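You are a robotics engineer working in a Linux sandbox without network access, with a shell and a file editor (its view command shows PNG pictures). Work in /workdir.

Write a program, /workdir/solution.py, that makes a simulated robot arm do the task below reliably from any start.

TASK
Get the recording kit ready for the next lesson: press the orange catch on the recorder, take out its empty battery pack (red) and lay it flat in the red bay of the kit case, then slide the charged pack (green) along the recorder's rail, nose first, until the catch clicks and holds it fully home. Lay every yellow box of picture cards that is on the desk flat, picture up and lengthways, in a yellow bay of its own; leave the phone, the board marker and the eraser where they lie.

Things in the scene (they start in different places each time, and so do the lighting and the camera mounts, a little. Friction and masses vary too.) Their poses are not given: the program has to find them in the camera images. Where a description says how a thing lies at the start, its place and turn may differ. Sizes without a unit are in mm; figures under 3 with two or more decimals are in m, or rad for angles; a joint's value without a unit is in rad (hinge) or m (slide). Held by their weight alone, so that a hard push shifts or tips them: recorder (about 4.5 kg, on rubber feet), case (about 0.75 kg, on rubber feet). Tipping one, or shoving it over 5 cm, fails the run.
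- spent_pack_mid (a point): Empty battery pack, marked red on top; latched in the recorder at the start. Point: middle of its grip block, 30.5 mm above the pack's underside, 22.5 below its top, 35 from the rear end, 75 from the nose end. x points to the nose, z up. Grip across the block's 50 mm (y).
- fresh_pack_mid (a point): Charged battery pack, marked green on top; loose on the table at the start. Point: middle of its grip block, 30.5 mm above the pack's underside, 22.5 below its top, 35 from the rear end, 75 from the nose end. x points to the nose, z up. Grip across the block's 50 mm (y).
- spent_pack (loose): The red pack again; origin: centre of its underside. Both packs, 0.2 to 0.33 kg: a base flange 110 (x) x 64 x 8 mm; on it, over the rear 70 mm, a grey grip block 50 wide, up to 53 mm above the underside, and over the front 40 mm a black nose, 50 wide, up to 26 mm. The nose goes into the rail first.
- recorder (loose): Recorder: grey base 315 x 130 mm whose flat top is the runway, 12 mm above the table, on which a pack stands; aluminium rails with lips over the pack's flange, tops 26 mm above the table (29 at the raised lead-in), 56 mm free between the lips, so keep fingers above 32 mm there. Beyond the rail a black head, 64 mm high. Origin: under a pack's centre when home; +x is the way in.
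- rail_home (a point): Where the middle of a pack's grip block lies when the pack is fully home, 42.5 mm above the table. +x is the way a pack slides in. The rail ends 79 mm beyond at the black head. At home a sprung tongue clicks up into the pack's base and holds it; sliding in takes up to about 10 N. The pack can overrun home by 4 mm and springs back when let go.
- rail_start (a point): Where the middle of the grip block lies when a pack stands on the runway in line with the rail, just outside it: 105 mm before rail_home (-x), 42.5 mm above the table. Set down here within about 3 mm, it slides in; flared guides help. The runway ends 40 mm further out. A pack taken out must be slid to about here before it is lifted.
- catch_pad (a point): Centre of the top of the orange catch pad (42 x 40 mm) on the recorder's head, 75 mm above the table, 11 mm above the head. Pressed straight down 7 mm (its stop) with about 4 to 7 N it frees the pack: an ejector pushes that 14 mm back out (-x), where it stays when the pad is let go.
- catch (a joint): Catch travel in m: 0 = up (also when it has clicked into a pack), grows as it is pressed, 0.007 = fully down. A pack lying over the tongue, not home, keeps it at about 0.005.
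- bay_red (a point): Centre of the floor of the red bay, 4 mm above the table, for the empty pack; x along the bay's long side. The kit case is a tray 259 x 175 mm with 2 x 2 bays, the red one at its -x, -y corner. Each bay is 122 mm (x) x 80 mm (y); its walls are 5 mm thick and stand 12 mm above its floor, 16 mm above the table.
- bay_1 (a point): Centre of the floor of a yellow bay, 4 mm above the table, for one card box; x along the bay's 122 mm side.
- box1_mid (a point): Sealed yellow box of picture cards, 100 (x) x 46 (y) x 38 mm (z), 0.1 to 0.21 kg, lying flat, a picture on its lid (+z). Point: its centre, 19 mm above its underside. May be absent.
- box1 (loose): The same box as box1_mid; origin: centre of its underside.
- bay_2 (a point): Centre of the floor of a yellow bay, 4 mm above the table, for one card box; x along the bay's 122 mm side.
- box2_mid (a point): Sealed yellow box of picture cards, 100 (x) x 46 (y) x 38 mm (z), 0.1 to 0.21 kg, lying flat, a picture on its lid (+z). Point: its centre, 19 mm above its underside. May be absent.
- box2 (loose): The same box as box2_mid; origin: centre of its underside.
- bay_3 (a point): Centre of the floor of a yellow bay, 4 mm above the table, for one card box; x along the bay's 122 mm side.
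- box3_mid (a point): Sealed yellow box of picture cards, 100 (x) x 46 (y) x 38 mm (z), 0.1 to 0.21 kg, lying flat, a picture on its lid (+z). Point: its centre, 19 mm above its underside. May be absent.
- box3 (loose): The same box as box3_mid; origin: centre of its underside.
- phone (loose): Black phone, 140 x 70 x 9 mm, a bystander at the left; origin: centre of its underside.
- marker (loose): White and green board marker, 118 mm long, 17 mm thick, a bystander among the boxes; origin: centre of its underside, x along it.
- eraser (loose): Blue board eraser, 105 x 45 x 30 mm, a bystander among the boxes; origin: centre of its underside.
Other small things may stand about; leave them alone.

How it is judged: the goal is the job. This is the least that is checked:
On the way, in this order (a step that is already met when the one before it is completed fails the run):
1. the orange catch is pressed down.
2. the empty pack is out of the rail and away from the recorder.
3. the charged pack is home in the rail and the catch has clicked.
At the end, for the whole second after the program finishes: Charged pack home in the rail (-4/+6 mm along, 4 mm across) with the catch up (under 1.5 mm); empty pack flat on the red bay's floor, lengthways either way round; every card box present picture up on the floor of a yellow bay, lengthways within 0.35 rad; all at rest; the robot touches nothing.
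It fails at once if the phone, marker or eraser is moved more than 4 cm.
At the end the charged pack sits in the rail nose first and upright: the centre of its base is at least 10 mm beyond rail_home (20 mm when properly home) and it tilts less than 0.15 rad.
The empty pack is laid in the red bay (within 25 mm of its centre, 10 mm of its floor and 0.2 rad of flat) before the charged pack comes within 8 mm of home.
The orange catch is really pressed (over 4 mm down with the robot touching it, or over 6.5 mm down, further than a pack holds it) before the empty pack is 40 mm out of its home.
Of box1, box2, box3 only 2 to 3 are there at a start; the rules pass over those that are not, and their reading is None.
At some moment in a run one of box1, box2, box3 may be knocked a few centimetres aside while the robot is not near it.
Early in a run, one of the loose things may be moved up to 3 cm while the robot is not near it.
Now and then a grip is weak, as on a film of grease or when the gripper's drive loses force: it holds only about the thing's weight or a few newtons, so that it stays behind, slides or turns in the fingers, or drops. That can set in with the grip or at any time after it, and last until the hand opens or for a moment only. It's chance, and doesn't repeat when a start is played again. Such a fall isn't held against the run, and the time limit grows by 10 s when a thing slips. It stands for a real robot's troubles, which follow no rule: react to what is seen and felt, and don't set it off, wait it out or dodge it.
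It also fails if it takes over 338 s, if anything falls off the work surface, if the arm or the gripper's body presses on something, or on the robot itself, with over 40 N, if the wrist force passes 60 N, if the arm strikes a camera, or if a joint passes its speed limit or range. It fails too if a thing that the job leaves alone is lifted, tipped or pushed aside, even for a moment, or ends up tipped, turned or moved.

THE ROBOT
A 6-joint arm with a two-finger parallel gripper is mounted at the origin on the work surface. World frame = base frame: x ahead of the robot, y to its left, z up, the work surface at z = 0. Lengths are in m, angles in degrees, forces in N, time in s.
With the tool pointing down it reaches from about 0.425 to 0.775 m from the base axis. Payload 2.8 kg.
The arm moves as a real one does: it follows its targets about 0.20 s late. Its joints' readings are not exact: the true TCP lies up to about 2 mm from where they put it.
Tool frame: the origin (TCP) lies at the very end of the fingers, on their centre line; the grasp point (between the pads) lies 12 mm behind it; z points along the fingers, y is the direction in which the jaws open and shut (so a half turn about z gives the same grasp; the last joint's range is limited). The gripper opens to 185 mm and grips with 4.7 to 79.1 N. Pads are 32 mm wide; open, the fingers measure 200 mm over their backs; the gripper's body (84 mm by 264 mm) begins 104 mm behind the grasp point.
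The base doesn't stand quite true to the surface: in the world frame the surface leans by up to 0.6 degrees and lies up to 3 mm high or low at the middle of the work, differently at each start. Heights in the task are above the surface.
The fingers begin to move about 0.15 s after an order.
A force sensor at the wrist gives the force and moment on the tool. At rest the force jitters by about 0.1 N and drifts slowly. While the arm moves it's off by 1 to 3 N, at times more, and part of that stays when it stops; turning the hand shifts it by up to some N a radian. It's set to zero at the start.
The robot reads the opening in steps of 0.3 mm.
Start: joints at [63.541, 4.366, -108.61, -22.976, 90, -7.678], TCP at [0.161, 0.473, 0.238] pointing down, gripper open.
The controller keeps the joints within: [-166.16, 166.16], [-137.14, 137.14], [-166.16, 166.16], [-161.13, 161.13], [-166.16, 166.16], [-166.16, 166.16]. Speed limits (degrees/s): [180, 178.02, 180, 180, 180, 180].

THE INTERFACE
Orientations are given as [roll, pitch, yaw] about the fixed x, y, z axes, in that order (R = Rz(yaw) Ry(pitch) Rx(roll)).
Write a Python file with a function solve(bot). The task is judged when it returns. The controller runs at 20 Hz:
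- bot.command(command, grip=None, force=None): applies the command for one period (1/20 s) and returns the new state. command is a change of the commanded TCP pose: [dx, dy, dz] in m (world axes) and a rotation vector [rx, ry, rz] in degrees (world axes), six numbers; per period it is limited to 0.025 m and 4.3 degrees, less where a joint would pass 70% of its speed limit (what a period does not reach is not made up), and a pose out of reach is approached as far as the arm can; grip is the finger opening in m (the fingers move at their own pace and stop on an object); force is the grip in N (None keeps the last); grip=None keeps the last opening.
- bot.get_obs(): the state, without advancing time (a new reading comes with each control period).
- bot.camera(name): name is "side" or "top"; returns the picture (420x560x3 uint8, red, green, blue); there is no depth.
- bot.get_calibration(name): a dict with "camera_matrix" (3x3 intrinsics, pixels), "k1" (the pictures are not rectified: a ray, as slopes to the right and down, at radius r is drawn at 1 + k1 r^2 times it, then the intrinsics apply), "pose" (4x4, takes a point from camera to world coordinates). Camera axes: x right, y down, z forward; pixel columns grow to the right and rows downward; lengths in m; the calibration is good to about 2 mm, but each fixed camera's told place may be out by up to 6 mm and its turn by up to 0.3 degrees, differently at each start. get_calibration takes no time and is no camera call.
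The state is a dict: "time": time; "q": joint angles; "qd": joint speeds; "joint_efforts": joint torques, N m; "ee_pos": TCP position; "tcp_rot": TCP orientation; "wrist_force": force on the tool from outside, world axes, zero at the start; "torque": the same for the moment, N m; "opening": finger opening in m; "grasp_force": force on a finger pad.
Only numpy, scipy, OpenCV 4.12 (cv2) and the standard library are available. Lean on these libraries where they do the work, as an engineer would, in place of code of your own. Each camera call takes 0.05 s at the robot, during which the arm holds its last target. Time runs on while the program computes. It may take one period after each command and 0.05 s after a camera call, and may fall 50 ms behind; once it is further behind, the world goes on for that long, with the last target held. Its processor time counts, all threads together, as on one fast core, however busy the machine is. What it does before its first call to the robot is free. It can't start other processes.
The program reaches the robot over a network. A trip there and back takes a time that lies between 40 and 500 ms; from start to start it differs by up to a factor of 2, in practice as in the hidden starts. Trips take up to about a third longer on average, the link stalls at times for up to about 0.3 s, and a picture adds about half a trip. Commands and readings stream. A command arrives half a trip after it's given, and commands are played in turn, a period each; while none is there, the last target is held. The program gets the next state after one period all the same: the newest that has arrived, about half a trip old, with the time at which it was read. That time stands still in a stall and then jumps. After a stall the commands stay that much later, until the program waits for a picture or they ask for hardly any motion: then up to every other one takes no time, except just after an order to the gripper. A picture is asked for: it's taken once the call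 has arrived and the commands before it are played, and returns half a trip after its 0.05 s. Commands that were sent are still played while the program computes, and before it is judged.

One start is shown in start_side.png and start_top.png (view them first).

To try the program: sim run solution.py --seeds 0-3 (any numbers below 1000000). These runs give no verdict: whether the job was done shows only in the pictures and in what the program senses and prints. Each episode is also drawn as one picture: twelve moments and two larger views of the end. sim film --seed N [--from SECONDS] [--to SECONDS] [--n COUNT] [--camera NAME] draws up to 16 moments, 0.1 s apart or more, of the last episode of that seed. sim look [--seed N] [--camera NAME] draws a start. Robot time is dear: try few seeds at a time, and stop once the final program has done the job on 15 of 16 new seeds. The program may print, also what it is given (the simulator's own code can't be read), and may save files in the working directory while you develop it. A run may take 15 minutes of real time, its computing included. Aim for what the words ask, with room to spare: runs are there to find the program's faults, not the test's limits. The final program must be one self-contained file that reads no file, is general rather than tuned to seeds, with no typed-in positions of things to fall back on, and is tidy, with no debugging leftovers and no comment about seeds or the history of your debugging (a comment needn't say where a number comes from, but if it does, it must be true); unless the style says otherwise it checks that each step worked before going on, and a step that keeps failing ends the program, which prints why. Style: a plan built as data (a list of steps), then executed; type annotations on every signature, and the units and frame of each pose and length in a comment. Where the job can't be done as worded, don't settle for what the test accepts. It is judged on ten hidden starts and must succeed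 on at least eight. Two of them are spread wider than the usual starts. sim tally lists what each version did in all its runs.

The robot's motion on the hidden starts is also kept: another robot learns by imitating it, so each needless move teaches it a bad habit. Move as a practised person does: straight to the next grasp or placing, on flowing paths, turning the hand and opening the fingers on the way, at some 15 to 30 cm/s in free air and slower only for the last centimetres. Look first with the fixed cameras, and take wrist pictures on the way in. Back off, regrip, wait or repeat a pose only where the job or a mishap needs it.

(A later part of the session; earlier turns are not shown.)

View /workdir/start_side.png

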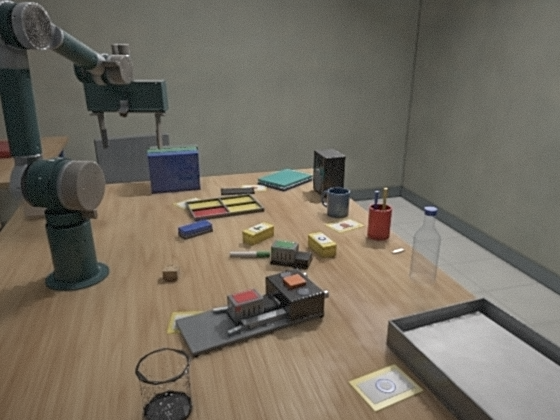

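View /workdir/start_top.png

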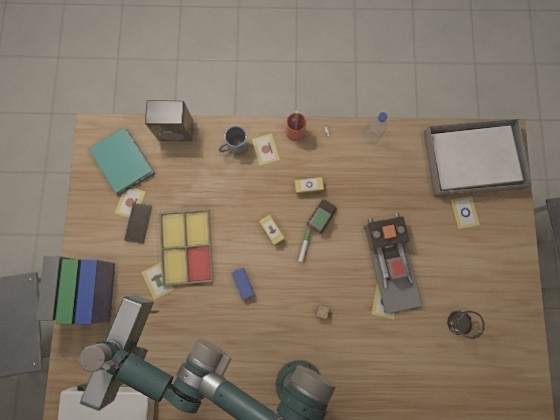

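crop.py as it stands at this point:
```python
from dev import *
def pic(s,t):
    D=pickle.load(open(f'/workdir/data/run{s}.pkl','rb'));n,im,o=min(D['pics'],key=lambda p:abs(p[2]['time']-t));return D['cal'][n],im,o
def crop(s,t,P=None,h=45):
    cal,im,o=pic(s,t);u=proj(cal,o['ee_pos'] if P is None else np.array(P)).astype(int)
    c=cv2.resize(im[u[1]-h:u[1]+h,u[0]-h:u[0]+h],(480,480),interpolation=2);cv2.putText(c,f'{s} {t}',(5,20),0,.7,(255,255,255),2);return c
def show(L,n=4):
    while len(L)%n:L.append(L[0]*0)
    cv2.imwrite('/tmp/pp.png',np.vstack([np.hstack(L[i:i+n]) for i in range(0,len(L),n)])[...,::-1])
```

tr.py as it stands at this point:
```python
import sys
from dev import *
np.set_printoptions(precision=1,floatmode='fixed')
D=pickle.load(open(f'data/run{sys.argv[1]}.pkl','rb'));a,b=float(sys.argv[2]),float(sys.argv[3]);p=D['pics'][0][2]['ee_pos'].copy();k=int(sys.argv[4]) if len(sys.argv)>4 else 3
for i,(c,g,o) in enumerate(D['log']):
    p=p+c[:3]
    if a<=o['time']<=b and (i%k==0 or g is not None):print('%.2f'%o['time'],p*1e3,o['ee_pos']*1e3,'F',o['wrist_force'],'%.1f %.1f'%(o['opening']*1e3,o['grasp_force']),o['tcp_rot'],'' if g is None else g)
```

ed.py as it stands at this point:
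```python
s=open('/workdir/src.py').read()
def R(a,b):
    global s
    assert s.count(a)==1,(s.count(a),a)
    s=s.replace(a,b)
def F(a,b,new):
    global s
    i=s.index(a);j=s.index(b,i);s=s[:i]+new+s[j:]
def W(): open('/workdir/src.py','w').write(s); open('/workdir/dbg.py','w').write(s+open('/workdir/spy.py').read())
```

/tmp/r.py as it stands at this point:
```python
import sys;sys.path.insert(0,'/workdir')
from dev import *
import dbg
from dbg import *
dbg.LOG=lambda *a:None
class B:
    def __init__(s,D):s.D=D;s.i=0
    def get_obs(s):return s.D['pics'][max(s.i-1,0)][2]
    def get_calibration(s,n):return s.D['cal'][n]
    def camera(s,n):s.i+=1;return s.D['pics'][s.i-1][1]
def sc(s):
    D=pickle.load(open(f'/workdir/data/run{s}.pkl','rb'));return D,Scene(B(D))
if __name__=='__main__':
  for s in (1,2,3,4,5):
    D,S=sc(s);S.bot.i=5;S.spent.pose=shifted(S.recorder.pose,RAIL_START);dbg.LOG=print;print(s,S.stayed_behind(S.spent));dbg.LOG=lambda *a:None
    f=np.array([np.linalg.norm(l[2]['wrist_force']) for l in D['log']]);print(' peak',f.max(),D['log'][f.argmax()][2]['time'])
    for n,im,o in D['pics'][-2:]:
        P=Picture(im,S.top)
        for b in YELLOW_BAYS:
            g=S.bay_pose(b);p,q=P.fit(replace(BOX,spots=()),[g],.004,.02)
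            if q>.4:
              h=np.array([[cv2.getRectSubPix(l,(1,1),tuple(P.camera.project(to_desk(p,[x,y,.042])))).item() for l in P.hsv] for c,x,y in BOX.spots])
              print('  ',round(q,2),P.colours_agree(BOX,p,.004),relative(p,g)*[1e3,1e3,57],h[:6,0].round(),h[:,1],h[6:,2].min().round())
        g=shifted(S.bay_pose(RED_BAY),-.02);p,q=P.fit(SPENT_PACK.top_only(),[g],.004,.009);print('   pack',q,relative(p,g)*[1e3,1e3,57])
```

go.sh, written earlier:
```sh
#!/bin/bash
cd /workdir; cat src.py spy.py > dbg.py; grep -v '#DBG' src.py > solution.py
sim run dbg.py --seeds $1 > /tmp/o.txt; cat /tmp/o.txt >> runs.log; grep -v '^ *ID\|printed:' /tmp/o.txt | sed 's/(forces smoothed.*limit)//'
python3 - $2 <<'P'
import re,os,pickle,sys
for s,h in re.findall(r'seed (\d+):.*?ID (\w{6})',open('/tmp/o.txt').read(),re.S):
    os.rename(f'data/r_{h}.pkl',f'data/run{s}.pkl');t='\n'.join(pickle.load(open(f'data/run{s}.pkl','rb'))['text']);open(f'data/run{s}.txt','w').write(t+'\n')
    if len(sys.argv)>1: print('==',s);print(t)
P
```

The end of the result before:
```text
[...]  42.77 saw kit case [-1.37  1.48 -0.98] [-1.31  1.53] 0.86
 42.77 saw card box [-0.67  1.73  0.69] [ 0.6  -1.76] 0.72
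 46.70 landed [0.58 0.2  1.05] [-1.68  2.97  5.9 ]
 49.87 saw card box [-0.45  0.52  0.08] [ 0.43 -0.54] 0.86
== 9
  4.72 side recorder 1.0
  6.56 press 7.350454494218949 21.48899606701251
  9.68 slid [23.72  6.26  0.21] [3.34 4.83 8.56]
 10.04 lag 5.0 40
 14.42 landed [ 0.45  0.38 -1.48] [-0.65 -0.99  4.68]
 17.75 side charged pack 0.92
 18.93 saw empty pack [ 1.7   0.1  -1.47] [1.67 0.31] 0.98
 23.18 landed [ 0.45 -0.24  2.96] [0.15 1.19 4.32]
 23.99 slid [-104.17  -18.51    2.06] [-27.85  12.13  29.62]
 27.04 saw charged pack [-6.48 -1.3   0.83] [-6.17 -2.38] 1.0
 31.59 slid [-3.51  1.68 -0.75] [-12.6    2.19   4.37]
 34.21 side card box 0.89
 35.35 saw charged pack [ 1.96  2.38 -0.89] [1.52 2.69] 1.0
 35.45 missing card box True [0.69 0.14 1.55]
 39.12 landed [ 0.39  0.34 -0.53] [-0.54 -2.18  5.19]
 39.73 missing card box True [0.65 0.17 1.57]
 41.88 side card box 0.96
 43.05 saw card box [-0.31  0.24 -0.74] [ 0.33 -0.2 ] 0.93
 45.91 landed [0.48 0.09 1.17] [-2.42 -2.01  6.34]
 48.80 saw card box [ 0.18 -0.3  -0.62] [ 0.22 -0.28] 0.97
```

```bash
cd /workdir; python3 -c "
from crop import *
show([crop(6,9.5),crop(8,9.3),crop(6,67.9,(.5,.37,.03)),crop(6,44.2),crop(9,17.75),crop(9,27,(.45,-.25,.03)),crop(9,35.4,(.6,.1,.03)),crop(9,39.7,(.6,.1,.03))])"; python3 tr.py 9 22.6 24.8 2; grep -A3 'pick charged' data/run9.txt; python3 tr.py 6 24.5 26.3 2;python3 tr.py 6 34.4 38.4 4; python3 tr.py 6 8.8 9.6 1; grep -B1 -A3 'saw charged' data/run6.txt
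```

View /tmp/pp.png

```text
22.62 [ 411.4 -270.2   39.0] [ 413.4 -269.8   74.9] F [-3.4  2.2 -2.8] 49.9 24.9 [-179.9    0.1 -168.9] 
22.74 [ 411.4 -270.2   38.3] [ 411.8 -269.5   58.3] F [-2.5  2.3 -3.1] 49.9 24.9 [ 179.9   -0.1 -169.6] 
22.84 [ 411.4 -270.2   37.6] [ 411.4 -269.5   49.8] F [-3.2  2.1 -2.6] 49.9 24.9 [ 179.9   -0.1 -169.8] 
22.93 [ 411.4 -270.2   36.9] [ 411.7 -269.8   45.7] F [-3.2  2.9 -3.2] 49.9 24.9 [ 180.0   -0.0 -169.9] 
23.03 [ 411.4 -270.2   36.2] [ 411.9 -270.0   42.9] F [-2.8  2.3 -2.5] 49.9 24.9 [-180.0    0.0 -170.0] 
23.14 [ 411.4 -270.2   35.5] [ 411.9 -270.0   40.9] F [-2.8  2.2 -2.1] 49.9 24.9 [-179.9    0.0 -170.0] 
23.23 [ 411.9 -270.5   38.9] [ 412.3 -270.4   40.4] F [-3.5  3.6  4.0] 49.9 25.0 [-179.9    0.1 -170.1] 
23.34 [ 415.1 -269.9   39.0] [ 412.9 -270.8   40.1] F [-8.0  7.3 17.3] 49.9 25.0 [-179.8    0.2 -170.1] 
23.43 [ 420.9 -268.7   39.1] [ 413.2 -271.0   40.0] F [-11.5  11.4  25.9] 49.9 25.0 [-179.7    0.2 -170.0] 
23.54 [ 426.7 -267.5   39.3] [ 413.5 -271.2   39.9] F [-15.6  15.2  35.4] 49.9 25.0 [-179.6    0.3 -170.0] 
23.63 [ 432.4 -266.3   39.5] [ 413.5 -271.2   39.9] F [-15.5  14.7  34.6] 49.9 25.0 [-179.6    0.3 -170.0] 
23.73 [ 438.2 -265.1   39.6] [ 413.5 -271.2   39.9] F [-16.5  13.5  39.1] 49.9 25.0 [-179.7    0.2 -170.1] 
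23.83 [ 444.0 -263.9   39.8] [ 415.6 -270.3   40.0] F [-13.5  11.2  20.6] 49.9 25.0 [-179.8    0.1 -170.2] 
23.94 [ 449.8 -262.7   39.9] [ 420.1 -268.7   40.0] F [-12.2  11.8  14.7] 49.9 25.0 [-180.0    0.0 -170.3] 
24.04 [ 444.9 -263.7   39.5] [ 423.1 -267.9   39.3] F [-35.1  14.4  30.5] 49.9 25.0 [-180.0   -0.3 -170.3] 
24.14 [ 429.4 -266.9   38.6] [ 429.0 -266.3   39.2] F [-7.5  7.9  1.5] 49.9 25.0 [ 179.9   -0.2 -170.4] 
24.24 [ 421.6 -268.5   38.1] [ 435.8 -264.3   39.1] F [-12.7  13.4  10.2] 49.9 25.0 [ 179.8   -0.1 -170.3] 0.064
24.76 [ 421.6 -268.5   38.1] [ 423.5 -266.4   36.8] F [-3.1  2.5 -0.3] 62.1 0.0 [ 179.7   -0.1 -170.2] 
 15.03 pick charged pack [ 0.66 -0.06  3.56] Grip(along=0.01, height=0.026, width=0.05, force=25.0, gap=0.014, turn=0.0) [ 0.65 -0.07  0.03  0.42]
 17.75 side charged pack 0.92
 18.93 plate [-0.95  0.62 -0.45] [5.74 3.43] 0.95
 18.93 saw empty pack [ 1.7   0.1  -1.47] [1.67 0.31] 0.98
--
 27.15 pick charged pack [ 0.42 -0.27  0.17] Grip(along=0.01, height=0.026, width=0.05, force=25.0, gap=0.012, turn=0.0) [ 0.43 -0.27  0.04 -2.97]
 28.82 plate [-0.3  -0.4  -0.36] [6.55 3.79] 1.0
 28.82 gripped 50.2 [ 0.03 -0.03 -0.14] [-0.63  4.6   3.37]
 31.59 slid [-3.51  1.68 -0.75] [-12.6    2.19   4.37]
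25.08 [482.7 156.4  27.8] [483.7 157.0  28.3] F [-4.3 -0.2  6.1] 49.9 25.0 [179.9   0.0 111.0] 
25.17 [482.7 156.4  34.2] [483.7 157.0  28.2] F [-1.4  0.9  1.5] 49.9 18.8 [179.9   0.0 111.0] 
25.27 [482.1 157.5  47.8] [483.5 157.0  27.9] F [-1.4  0.4  0.8] 49.9 5.7 [179.9   0.0 111.0] 
25.39 [477.9 165.3  61.6] [483.4 157.0  27.7] F [-1.4  0.7  0.6] 49.9 5.6 [179.9   0.0 111.0] 
25.49 [471.6 176.9  69.6] [483.4 156.9  27.7] F [-1.1  0.5 -0.0] 49.9 5.6 [179.9   0.0 111.0] 
25.58 [463.9 191.2  74.7] [481.5 156.6  28.7] F [-1.8  0.2 -1.3] 49.9 5.6 [-179.8   -0.0  111.0] 
25.67 [456.0 205.8  77.5] [479.3 156.3  32.8] F [-1.9 -0.3 -1.9] 49.9 5.6 [-179.5   -0.1  111.0] 
25.75 [448.1 220.4  78.9] [477.7 157.8  41.3] F [-2.1 -0.2 -0.9] 49.9 5.6 [-179.4   -0.1  110.0] 
25.89 [440.2 234.9  79.3] [474.5 167.4  58.5] F [-1.5 -0.4  1.3] 43.4 0.0 [-179.7   -0.0  105.0] 
25.95 [436.3 242.2  79.4] [471.5 173.5  63.8] F [-1.2  0.1  0.6] 38.1 0.0 [-179.8    0.0  101.8] 
26.00 [436.3 242.2  79.4] [468.3 179.5  67.4] F [-1.2 -0.5  0.9] 36.8 0.0 [-179.8    0.0   98.7] 0.064
34.43 [364.0 375.5  37.6] [364.4 374.3  42.9] F [ 2.0 -2.9 -2.2] 49.9 25.0 [179.9   0.1  -3.6] 
34.67 [364.3 375.1  40.1] [365.0 376.1  41.8] F [ 0.8 -4.9  7.1] 49.9 25.0 [-179.9   -0.1   -3.7] 
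34.88 [373.5 374.3  40.4] [365.8 376.9  41.4] F [-1.8 -5.5 15.5] 49.9 25.0 [-179.8   -0.2   -3.7] 
35.07 [385.2 373.3  40.7] [366.5 377.5  41.4] F [-2.9 -6.9 22.2] 49.9 25.0 [-179.7   -0.4   -3.7] 
35.27 [397.0 372.4  41.0] [367.5 378.0  41.5] F [ 0.7 -3.0 -0.4] 49.9 25.0 [-179.8   -0.3   -3.7] 
35.44 [408.8 371.5  40.9] [375.2 376.6  41.9] F [ 2.0 -3.1 -2.0] 49.9 25.0 [-179.9   -0.1   -3.6] 
35.65 [420.5 370.6  40.8] [388.0 374.2  41.8] F [ 1.9 -3.2 -2.5] 49.9 25.0 [-180.0   -0.0   -3.7] 
35.88 [432.3 369.8  40.6] [401.4 372.6  41.8] F [ 1.4 -3.0 -2.2] 49.9 25.0 [-180.0   -0.0   -3.7] 
36.08 [444.1 368.9  40.5] [413.1 371.7  41.6] F [ 1.3 -3.0 -2.0] 49.9 25.0 [-180.0   -0.0   -3.7] 
36.23 [455.9 368.1  40.3] [421.9 371.0  41.5] F [ 1.8 -3.0 -1.8] 49.9 25.0 [180.0   0.0  -3.7] 
36.40 [467.1 367.2  40.2] [432.2 370.3  41.4] F [ 1.8 -3.3 -2.7] 49.9 25.0 [180.0   0.0  -3.7] 
36.67 [471.8 366.9  40.0] [447.9 369.4  41.4] F [-0.6 -3.4  0.6] 49.9 25.0 [-180.0   -0.0   -3.7] 
36.83 [474.1 366.6  40.1] [456.5 369.2  41.6] F [ 1.3 -3.0  0.7] 49.9 25.0 [-179.9   -0.0   -3.7] 
37.06 [476.5 366.4  40.1] [464.8 368.2  40.9] F [-4.9 -3.8  4.5] 49.9 25.0 [-180.0    0.1   -3.7] 
37.22 [478.8 366.1  40.2] [469.5 368.0  40.8] F [-4.4 -3.9  3.9] 49.9 25.0 [-180.0    0.1   -3.7] 
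37.46 [479.4 366.1  40.2] [473.2 367.7  40.8] F [-4.9 -3.9  3.9] 49.9 25.0 [-180.0    0.1   -3.6] 
37.67 [479.4 366.1  40.2] [475.6 367.5  40.8] F [-5.2 -3.2  3.7] 49.9 25.0 [-180.0    0.1   -3.6] 
37.82 [479.4 366.1  40.2] [477.3 367.4  40.8] F [-4.9 -3.0  3.2] 49.9 25.0 [-180.0    0.1   -3.6] 
38.02 [479.4 366.1  40.2] [478.5 367.3  40.8] F [-4.8 -2.4  2.9] 49.9 25.0 [-180.0    0.1   -3.6] 
38.27 [479.4 366.1  40.2] [478.7 367.3  40.8] F [-4.6 -2.5  2.7] 49.9 25.0 [-180.0    0.1   -3.6] 
8.83 [367.2 374.9  40.2] [412.5 373.3  39.8] F [ 5.4 -3.6 11.1] 49.9 25.0 [-179.9   -0.1   -3.7] 
8.88 [366.3 374.9  40.3] [408.1 373.5  39.8] F [ 4.8 -3.4 10.9] 49.9 25.0 [-179.9   -0.1   -3.7] 
8.97 [365.4 375.0  40.4] [399.9 374.1  39.9] F [ 4.9 -3.5 10.4] 49.9 25.0 [-179.9   -0.1   -3.7] 
9.53 [365.4 375.0  40.4] [367.3 375.8  40.1] F [ 4.2 -3.8  8.7] 49.9 25.0 [-180.0   -0.0   -3.7] 0.064
 28.72 plate [-1.51  1.06  0.24] [-2.99 -1.58] 0.94
 28.72 saw charged pack [-17.63  -2.08   4.15] [  5.63 -16.84] 0.87
 28.77 STEP slide the charged pack home
 28.77 pick charged pack [0.48 0.14 1.85] Grip(along=0.01, height=0.026, width=0.05, force=25.0, gap=0.014, turn=0.0) [0.48 0.16 0.03 1.85]
 30.38 side charged pack 0.7 0.74 [  0.    -9.   -25.65]
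--
 41.40 plate [ 0.74  0.19 -0.81] [-1.43 -2.46] 0.81
 41.40 saw charged pack [-6.66  0.05  0.53] [-6.65  0.47] 1.0
 41.40 STEP lay a card box in a yellow bay
 41.45 pick card box [0.68 0.12 1.94] Grip(along=0.0, height=0.016, width=0.046, force=18.0, gap=0.014, turn=0.0) [ 0.68  0.12  0.02 -1.21]
 44.17 side card box 0.48 0.52 [-51.    45.    -8.55]
```

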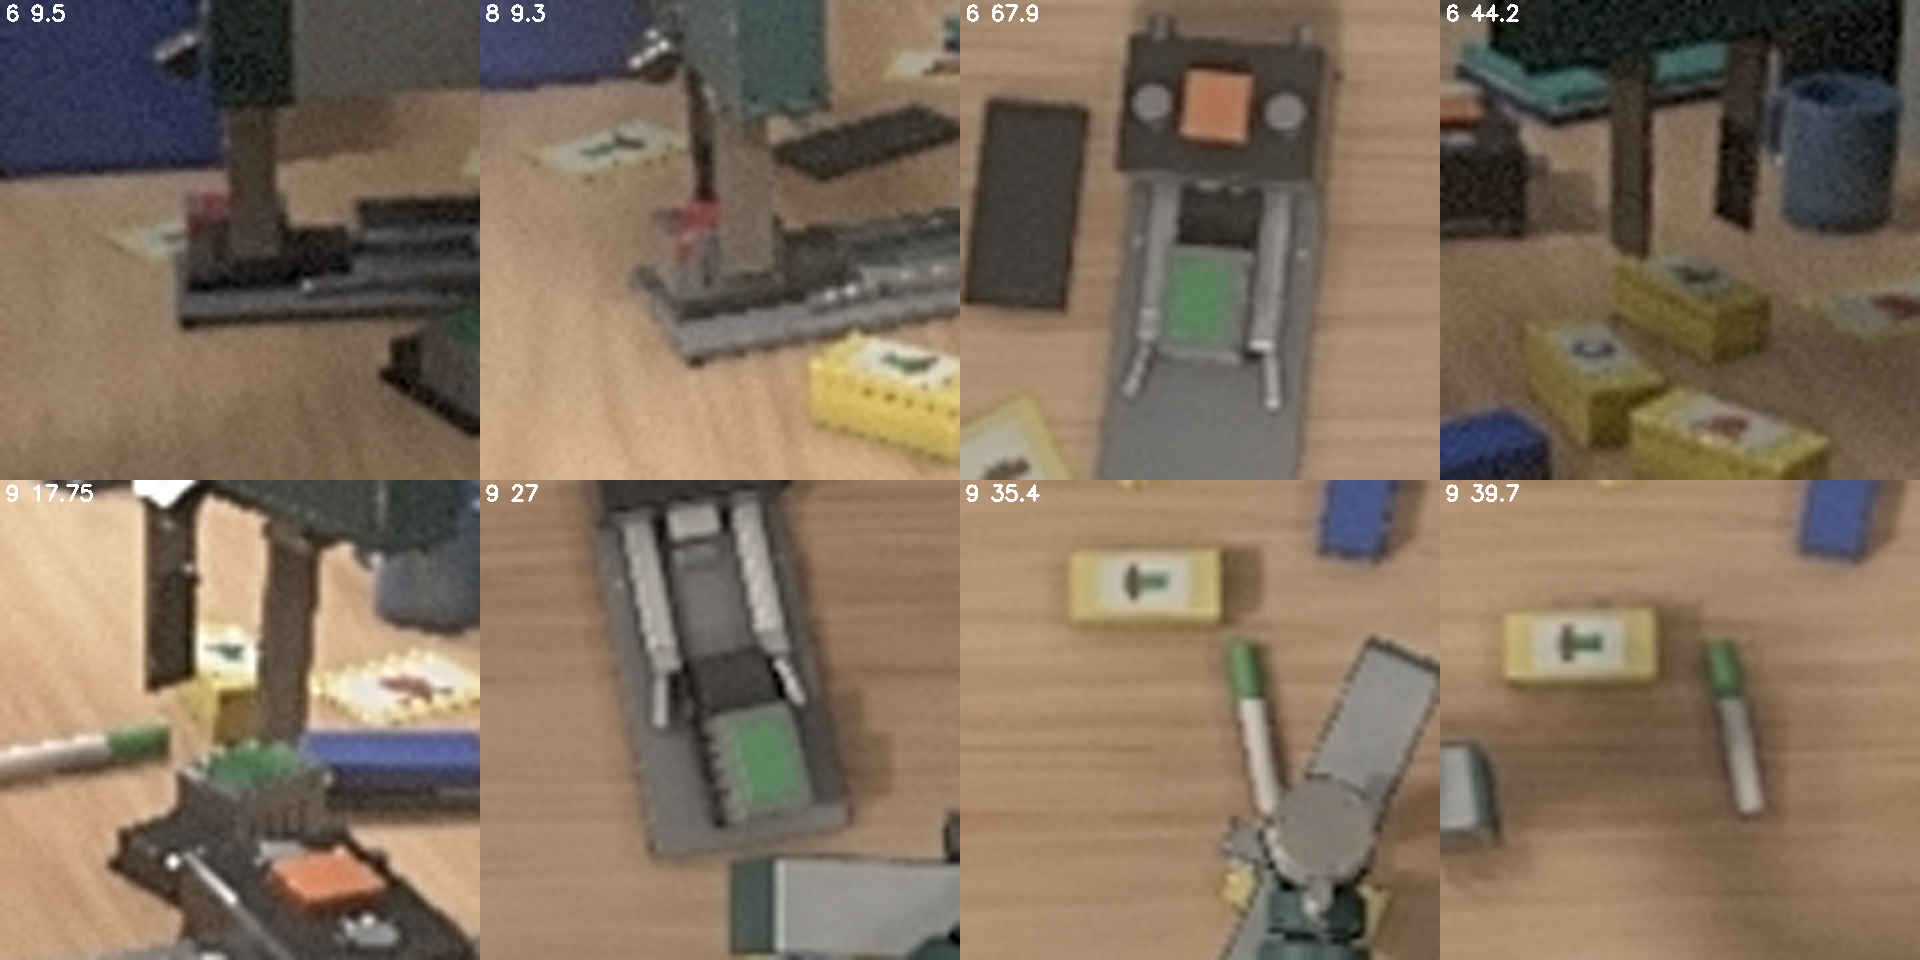

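```bash
cd /workdir; python3 - <<'E'
from ed import *
R("picture.sample(self.side.project(corner)).mean(axis=(1, 2))","picture.sample(self.side.project(corner)).mean(axis=1) @ WARM")
R("np.arange(-0.010, 0.020, 0.001)","np.arange(-0.008, 0.023, 0.001)")
R("fall = light[:-4] - light[4:]","fall = light[:-6] - light[6:]")
R("lags[2 + fall","lags[3 + fall")
R("return fall.max() < 10 or fall[lags[2:-2] < 0.0045].max() < 0.8 * fall.max()","return fall[lags[3:-3] < 0.0085].max() < max(8.0, 0.7 * fall.max())")
R("CREEP = 0.007","CREEP = 0.005")
R("slow_length=2 * doubt + 0.002","slow_length=2 * doubt + 0.0025")
R('''        self.boxes: list[Thing] = []
''','''        self.line_up_rail(picture)
        self.boxes: list[Thing] = []
''')
R('''    def add_boxes(''','''    def line_up_rail(self, picture: Picture) -> None:
        """Aim the rail through the pad and the latched pack's label, which no shadow shifts."""
        rail = self.recorder.pose
        label, score = picture.fit(SPENT_PACK.top_only(), [rail], RUNWAY_Z, 0.003)
        if score > 0.85:
            pad = to_desk(picture.fit(RECORDER.top_only(), [rail], 0.0, 0.0)[0], PAD)
            yaw = np.arctan2(pad[1] - label[1], pad[0] - label[0])
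            self.spent.pose = self.recorder.pose = np.append(label[:2], yaw)
            LOG("rail", relative(self.recorder.pose, rail) * [1e3, 1e3, 57])  #DBG

    def add_boxes(''')
R('''        if in_hand is None:
            self.add_boxes(picture)
''','''        if in_hand is None:
            self.add_boxes(picture)
            if not self.catch_pressed:
                self.line_up_rail(picture)
''')
R('''        if not thing.seen or apart(pose, thing.pose) > (0.0015 if score > 0.85 else 0.004):''','''        exact = score > 0.85 and thing not in (self.recorder, self.case)
        if not thing.seen or apart(pose, thing.pose) > (0.0015 if exact else 0.0045):''')
R('''        stopped = self.slide(OVERRUN, free)
        arm.relax()
        self.note_load()
        if not stopped or relative(pack.pose, scene.recorder.pose)[0] < -0.002:
''','''        self.slide(OVERRUN, free)
        pushes_back = (free - arm.force) @ heading(rail[2]) > 4.0   # the ejector or the end stop
        arm.relax()
        self.note_load()
        if not pushes_back or relative(pack.pose, scene.recorder.pose)[0] < 0.0:
''')
R("OVERRUN = 0.008 ","OVERRUN = 0.007 ")
R("here + 0.16, 0.55","here + 0.16, 0.42")
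W()
E
python3 - <<'E'
import sys;sys.path.insert(0,'/tmp')
from r import *
for s in range(1,10):
    dbg.LOG=lambda *a:a[0]=='plate' or print(*a,end=' ')
    D,S=sc(s)
    for i in (3,4): S.bot.i=i;S.sight_hand(Picture(S.bot.camera('top'),S.top))
    print(s,S.stayed_behind(S.spent,.01),end=' ');dbg.LOG=lambda *a:None
    for e in (.006,.01,.015,.025,.04): S.bot.i=5;print(int(S.stayed_behind(S.spent,.01+e)),end='')
    print()
E
./go.sh 10-15 v | grep -v 'plate\| pick \|touch \|gripped\|STEP\|drawn'
```

```text
rail [ 1.14 -0.29  0.19] lag 3.0 34 1 False 01111
rail [ 0.57  1.29 -0.58] lag 6.0 51 2 False 11111
rail [ 0.9   0.4  -0.21] lag 6.0 34 3 False 11111
rail [ 0.13 -0.08  0.04] lag 4.0 25 4 False 01111
rail [ 0.31  0.82 -0.31] lag 7.0 28 5 False 11111
rail [ 0.54  0.16 -0.09] lag 6.0 21 6 False 11111
rail [ 1.57 -0.06  0.05] lag 6.0 44 7 False 11111
rail [ 0.83 -0.94  0.43] lag 1.0 6 8 True 11111
rail [ 0.9   3.   -1.42] lag 7.0 28 9 False 11111
seed 10: ran (45.04 s, 0.57 s of it while the program computed)
  peaks : {'wrist_N': 26.81, 'joint_speed': 0.35}
    The kit is ready.
seed 11: ran (52.15 s, 0.85 s of it while the program computed)
  peaks : {'wrist_N': 31.3, 'joint_speed': 0.57}
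    The kit is ready.
seed 12: ran (61.73 s, 0.63 s of it while the program computed)
  peaks : {'wrist_N': 38.74, 'joint_speed': 0.54}
    Trying to lay the empty pack in the red bay: the empty pack slipped out of the fingers.
    Trying to slide the charged pack home: the charged pack met something before it was down.
    The kit is ready.
seed 13: ran (53.25 s, 0.79 s of it while the program computed)
  peaks : {'wrist_N': 22.39, 'joint_speed': 0.52}
    Trying to lay a card box in a yellow bay: the card box slipped out of the fingers.
    The kit is ready.
seed 14: ran (51.44 s, 0.99 s of it while the program computed)
  peaks : {'wrist_N': 41.77, 'joint_speed': 0.49}
    Trying to lay the empty pack in the red bay: the empty pack slid in the fingers.
    Trying to slide the charged pack home: the charged pack was not felt to reach the end of the rail.
    The kit is ready.
seed 15: ran (53.77 s, 0.48 s of it while the program computed)
  peaks : {'wrist_N': 24.78, 'joint_speed': 0.37}
    The kit is ready.
6 run
== 10
  0.47 rail [ 1.14  0.46 -0.21]
  3.42 side recorder 0.89
  5.43 press 7.212495826644696 23.72888911076301
  8.66 slid [30.26 -6.84 -0.08] [ 1.73 -0.56  7.88]
  9.14 lag 5.0 37
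 13.99 landed [ 0.23 -0.19  3.25] [-1.43  1.88  4.34]
 17.13 side charged pack 0.62 0.62 [-3.   -3.    8.55]
 18.34 saw empty pack [ 1.9   4.84 -0.5 ] [1.42 5.  ] 1.0
 21.52 landed [-0.11 -0.82  4.56] [-0.13 -0.93  5.26]
 24.49 slid [-2.7  -0.07  3.28] [-14.73  -1.6    9.07]
 25.10 missing card box True [ 0.7  -0.09  0.87]
 28.56 side card box 0.84 0.84 [0. 3. 0.]
 29.82 saw charged pack [-0.23  0.45 -0.21] [-0.14  0.49] 1.0
 33.64 landed [ 0.38 -0.23 -1.8 ] [-2.29  2.34  7.39]
 36.62 side card box 0.84 0.84 [3. 3. 0.]
 37.80 saw kit case [-1.47  1.38 -0.07] [-1.59  1.23] 0.78
 37.80 saw card box [-1.08 -1.08 -0.54] [0.97 1.18] 0.93
 40.54 landed [ 0.41 -0.02  0.58] [-0.07  1.13  4.31]
 43.51 saw card box [-0.8   2.03  0.16] [-1.    1.94] 0.89
== 11
  0.52 rail [ 0.19 -0.41  0.14]
  4.02 side recorder 0.99
  6.27 press 7.672712522970832 25.835139394188584
  9.45 slid [28.14 -6.92 -0.63] [1.51 0.04 5.6 ]
  9.91 lag 6.0 16
 14.38 landed [ 0.25 -0.14  0.2 ] [-0.63  1.74  4.51]
 17.66 side charged pack 0.74 0.74 [ 0. -3.  0.]
 19.07 saw empty pack [ 0.68 -1.15  0.45] [ 0.55 -1.21] 1.0
 22.93 landed [ 0.5   0.32 -0.68] [-0.51 -0.99  5.39]
 26.52 slid [-0.51  0.71 -0.67] [-8.08  0.64  4.94]
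 27.24 missing card box True [ 0.67 -0.15  2.99]
 29.43 side card box 0.66 0.66 [-3. -3.  0.]
 30.68 saw charged pack [ 0.06 -0.91 -0.01] [-0.16 -0.9 ] 1.0
 33.57 landed [ 0.75 -0.34  0.49] [-2.87  2.03  7.81]
 36.08 side card box 0.68 0.68 [3. 3. 0.]
 40.52 landed [ 0.25 -0.14 -0.1 ] [-1.51  2.12  4.12]
 43.25 side card box 0.55 0.63 [ 6.   0.  17.1]
 44.52 saw card box [-0.26  3.97  0.97] [-0.16 -3.98] 0.76
 44.52 saw card box [-0.39  3.11 -0.53] [ 0.06 -3.13] 0.86
 47.27 landed [ 0.18 -0.08  0.25] [-1.78  1.64  4.75]
 50.62 saw card box [ 0.56  4.03 -0.74] [-0.98 -3.95] 0.81
== 12
  0.36 rail [ 0.31 -1.04  0.44]
  4.93 side recorder 1.0
  6.53 press 7.380000511545553 21.39413982508486
  9.45 slid [30.04 -4.4  -1.58] [-0.14  0.14 -0.87]
 12.36 saw empty pack [-2.92  2.69  3.24] [-2.24  3.28] 0.98
 12.36 missing empty pack True [ 0.51 -0.26  6.11]
 14.37 saw card box [-4.57 -0.67 -5.09] [ 4.23 -1.86] 0.94
 14.45 missing card box True [0.6  0.2  1.36]
 15.76 slid [19.81 -1.94 -0.44] [0.76 0.28 2.54]
 16.09 lag 6.0 14
 21.34 landed [ 0.26  0.43 -2.3 ] [-1.58 -2.32  5.68]
 24.23 side charged pack 0.81 0.81 [-3.   -9.   -8.55]
 25.37 saw empty pack [ 2.4   0.45 -0.59] [2.43 0.16] 1.0
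 27.36 landed [-1.68  6.31  9.8 ] [-1.15  2.61  6.63]
 30.27 saw charged pack [ 0.57 -2.37 -1.38] [ 0.22 -2.43] 1.0
 34.98 slid [-2.97  0.27  0.22] [-20.36   4.22  12.14]
 37.58 side card box 0.89
 38.76 saw charged pack [-0.01 -0.07 -0.52] [-0.02 -0.07] 0.98
 42.46 landed [0.25 0.38 0.04] [-2.12 -1.76  4.91]
 45.09 side card box 0.95
 46.25 saw kit case [ 0.34 -2.32  0.31] [ 0.07 -2.34] 0.76
 46.25 saw card box [-0.61 -1.    1.68] [0.73 0.92] 0.81
 49.60 landed [0.45 0.48 0.13] [-2.28 -1.72  5.51]
 52.59 side card box 0.8 0.8 [3.   0.   8.55]
 53.78 saw kit case [ 0.42 -2.39  0.18] [ 0.14 -2.42] 0.73
 53.78 saw card box [ 2.05  1.09 -0.62] [2.16 0.84] 0.99
 57.58 landed [ 0.2   0.24 -0.64] [-1.59 -1.96  4.72]
 58.09 saw card box [ 0.19  2.21 -1.23] [-0.38 -2.18] 0.68
 60.30 saw kit case [ 0.47 -2.45  0.12] [ 0.18 -2.49] 0.65
 60.30 saw card box [ 0.24  2.04 -0.93] [-0.42 -2.01] 0.68
 60.30 saw card box [-0.49 -0.61  0.25] [0.56 0.55] 0.83
== 13
  0.38 rail [0.69 0.07 0.  ]
  5.19 side recorder 1.0
  7.20 press 7.5087760444423886 18.902720606896512
 10.34 slid [20.26 -2.13  0.16] [ 2.8  -1.08  9.89]
 10.63 lag 2.0 29
 15.80 landed [0.56 0.67 1.22] [-1.13 -1.33  4.73]
 19.38 side charged pack 0.89
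 20.52 saw empty pack [-0.55  1.2   0.24] [-0.37  1.27] 1.0
 24.07 landed [0.37 0.26 2.15] [-1.96  0.79  4.77]
 27.27 slid [-2.09  0.77  0.04] [-12.62   2.06   1.  ]
 30.16 side card box 0.84 0.84 [0. 0. 0.]
 31.28 saw charged pack [0.3  0.49 0.8 ] [0.35 0.46] 0.98
 34.59 saw card box [-10.62   7.77  -0.96] [  0.74 -13.14] 1.0
 36.57 side card box 0.75 0.76 [6.   3.   8.55]
 40.89 landed [0.4  0.45 0.62] [-1.06 -2.17  4.26]
 43.86 side card box 0.9
 44.97 saw card box [ 0.58  0.36 -0.25] [0.63 0.27] 1.0
 48.74 landed [0.64 0.63 0.85] [-1.98 -2.12  4.28]
 51.72 saw card box [ -1.08 -16.85   0.08] [ 3.52 16.52] 0.99
== 14
  0.50 rail [ 0.76 -0.37  0.22]
  4.78 side recorder 1.0
  6.44 press 7.55207074049298 22.62944734141808
  9.44 slid [20.17  4.05 -1.14] [ 1.61 -0.05 -9.77]
  9.79 lag 11.0 39
 12.30 saw empty pack [ 2.97 -0.58  0.33] [ 3.03 -0.01] 1.0
 14.41 slid [ 5.31  0.78 -0.16] [-1.05  1.32  5.1 ]
 14.70 lag 1.0 35
 19.72 landed [ 0.43  0.17 -1.37] [-0.8  -1.45  4.22]
 22.83 side charged pack 0.71 0.8 [ 3.  12.  17.1]
 23.93 saw empty pack [ 0.74 -1.21  1.16] [ 0.82 -1.16] 1.0
 26.62 landed [ 1.04 -1.08  0.61] [-0.48  1.27  4.82]
 27.38 slid [-103.82  -22.18    0.13] [-28.51   9.85  28.59]
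 30.32 saw charged pack [-3.18 -2.8   2.07] [-2.61 -3.34] 1.0
 34.70 slid [-3.49  0.24  0.17] [-13.16   0.32   5.62]
 37.48 side card box 0.9
 38.61 saw charged pack [ 0.01 -0.82 -0.15] [ 0.16 -0.8 ] 0.98
 41.78 landed [ 0.17  0.38 -0.09] [-0.94 -1.31  4.13]
 43.84 side card box 0.65 0.66 [6. 3. 0.]
 45.06 saw kit case [ 1.98 -1.66  1.14] [ 2.09 -1.52] 0.67
 47.03 landed [ 1.23 -0.99  5.9 ] [-2.08 -1.62  6.  ]
 49.92 saw card box [  7.58 -14.49   2.86] [-8.56 13.94] 0.94
 49.92 saw card box [ 0.72 -1.64 -0.15] [ 0.83 -1.59] 1.0
== 15
  0.45 rail [ 0.95 -0.13  0.08]
  3.39 side recorder 0.92
  5.27 press 7.449864157525409 18.735312320072673
  8.61 slid [25.96 -5.86 -1.14] [ 2.11 -0.59  7.93]
  9.08 lag 6.0 12
 14.90 landed [ 0.59 -0.24 -2.93] [-1.74  1.67  4.98]
 18.09 side charged pack 0.92
 19.32 saw recorder [-1.06 -2.27  0.96] [-1.57 -1.96] 0.73
 19.32 saw empty pack [ 1.   -0.5   0.19] [ 0.98 -0.55] 1.0
 23.45 landed [0.75 0.69 2.12] [-1.51 -1.52  5.61]
 27.07 slid [-1.12  0.07  2.48] [-5.87  1.45 -1.85]
 30.11 side card box 0.89
 31.35 saw charged pack [-0.1  -0.44  0.74] [-0.2 -0.4] 0.98
 35.75 landed [ 0.28 -0.12 -0.52] [-0.92  0.44  5.29]
 36.54 saw eraser [-3.19 -1.4   0.06] [3.27 1.2 ] 1.0
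 36.63 missing card box True [ 0.71 -0.11  0.85]
 38.27 side card box 0.96
 39.46 saw card box [ 0.68 -0.85 -0.25] [ 0.65 -0.87] 0.97
 42.69 landed [ 0.8  -0.24 -0.54] [-3.8   1.8   6.44]
 45.02 side card box 0.62 0.67 [-18.   -18.     8.55]
 49.17 landed [ 0.32 -0.06 -0.22] [-1.    1.68  5.5 ]
 52.27 saw card box [-0.21 -0.65  0.65] [-0.23 -0.64] 0.86
 52.27 saw card box [-0.27 -0.47 -0.69] [0.29 0.46] 0.89
```

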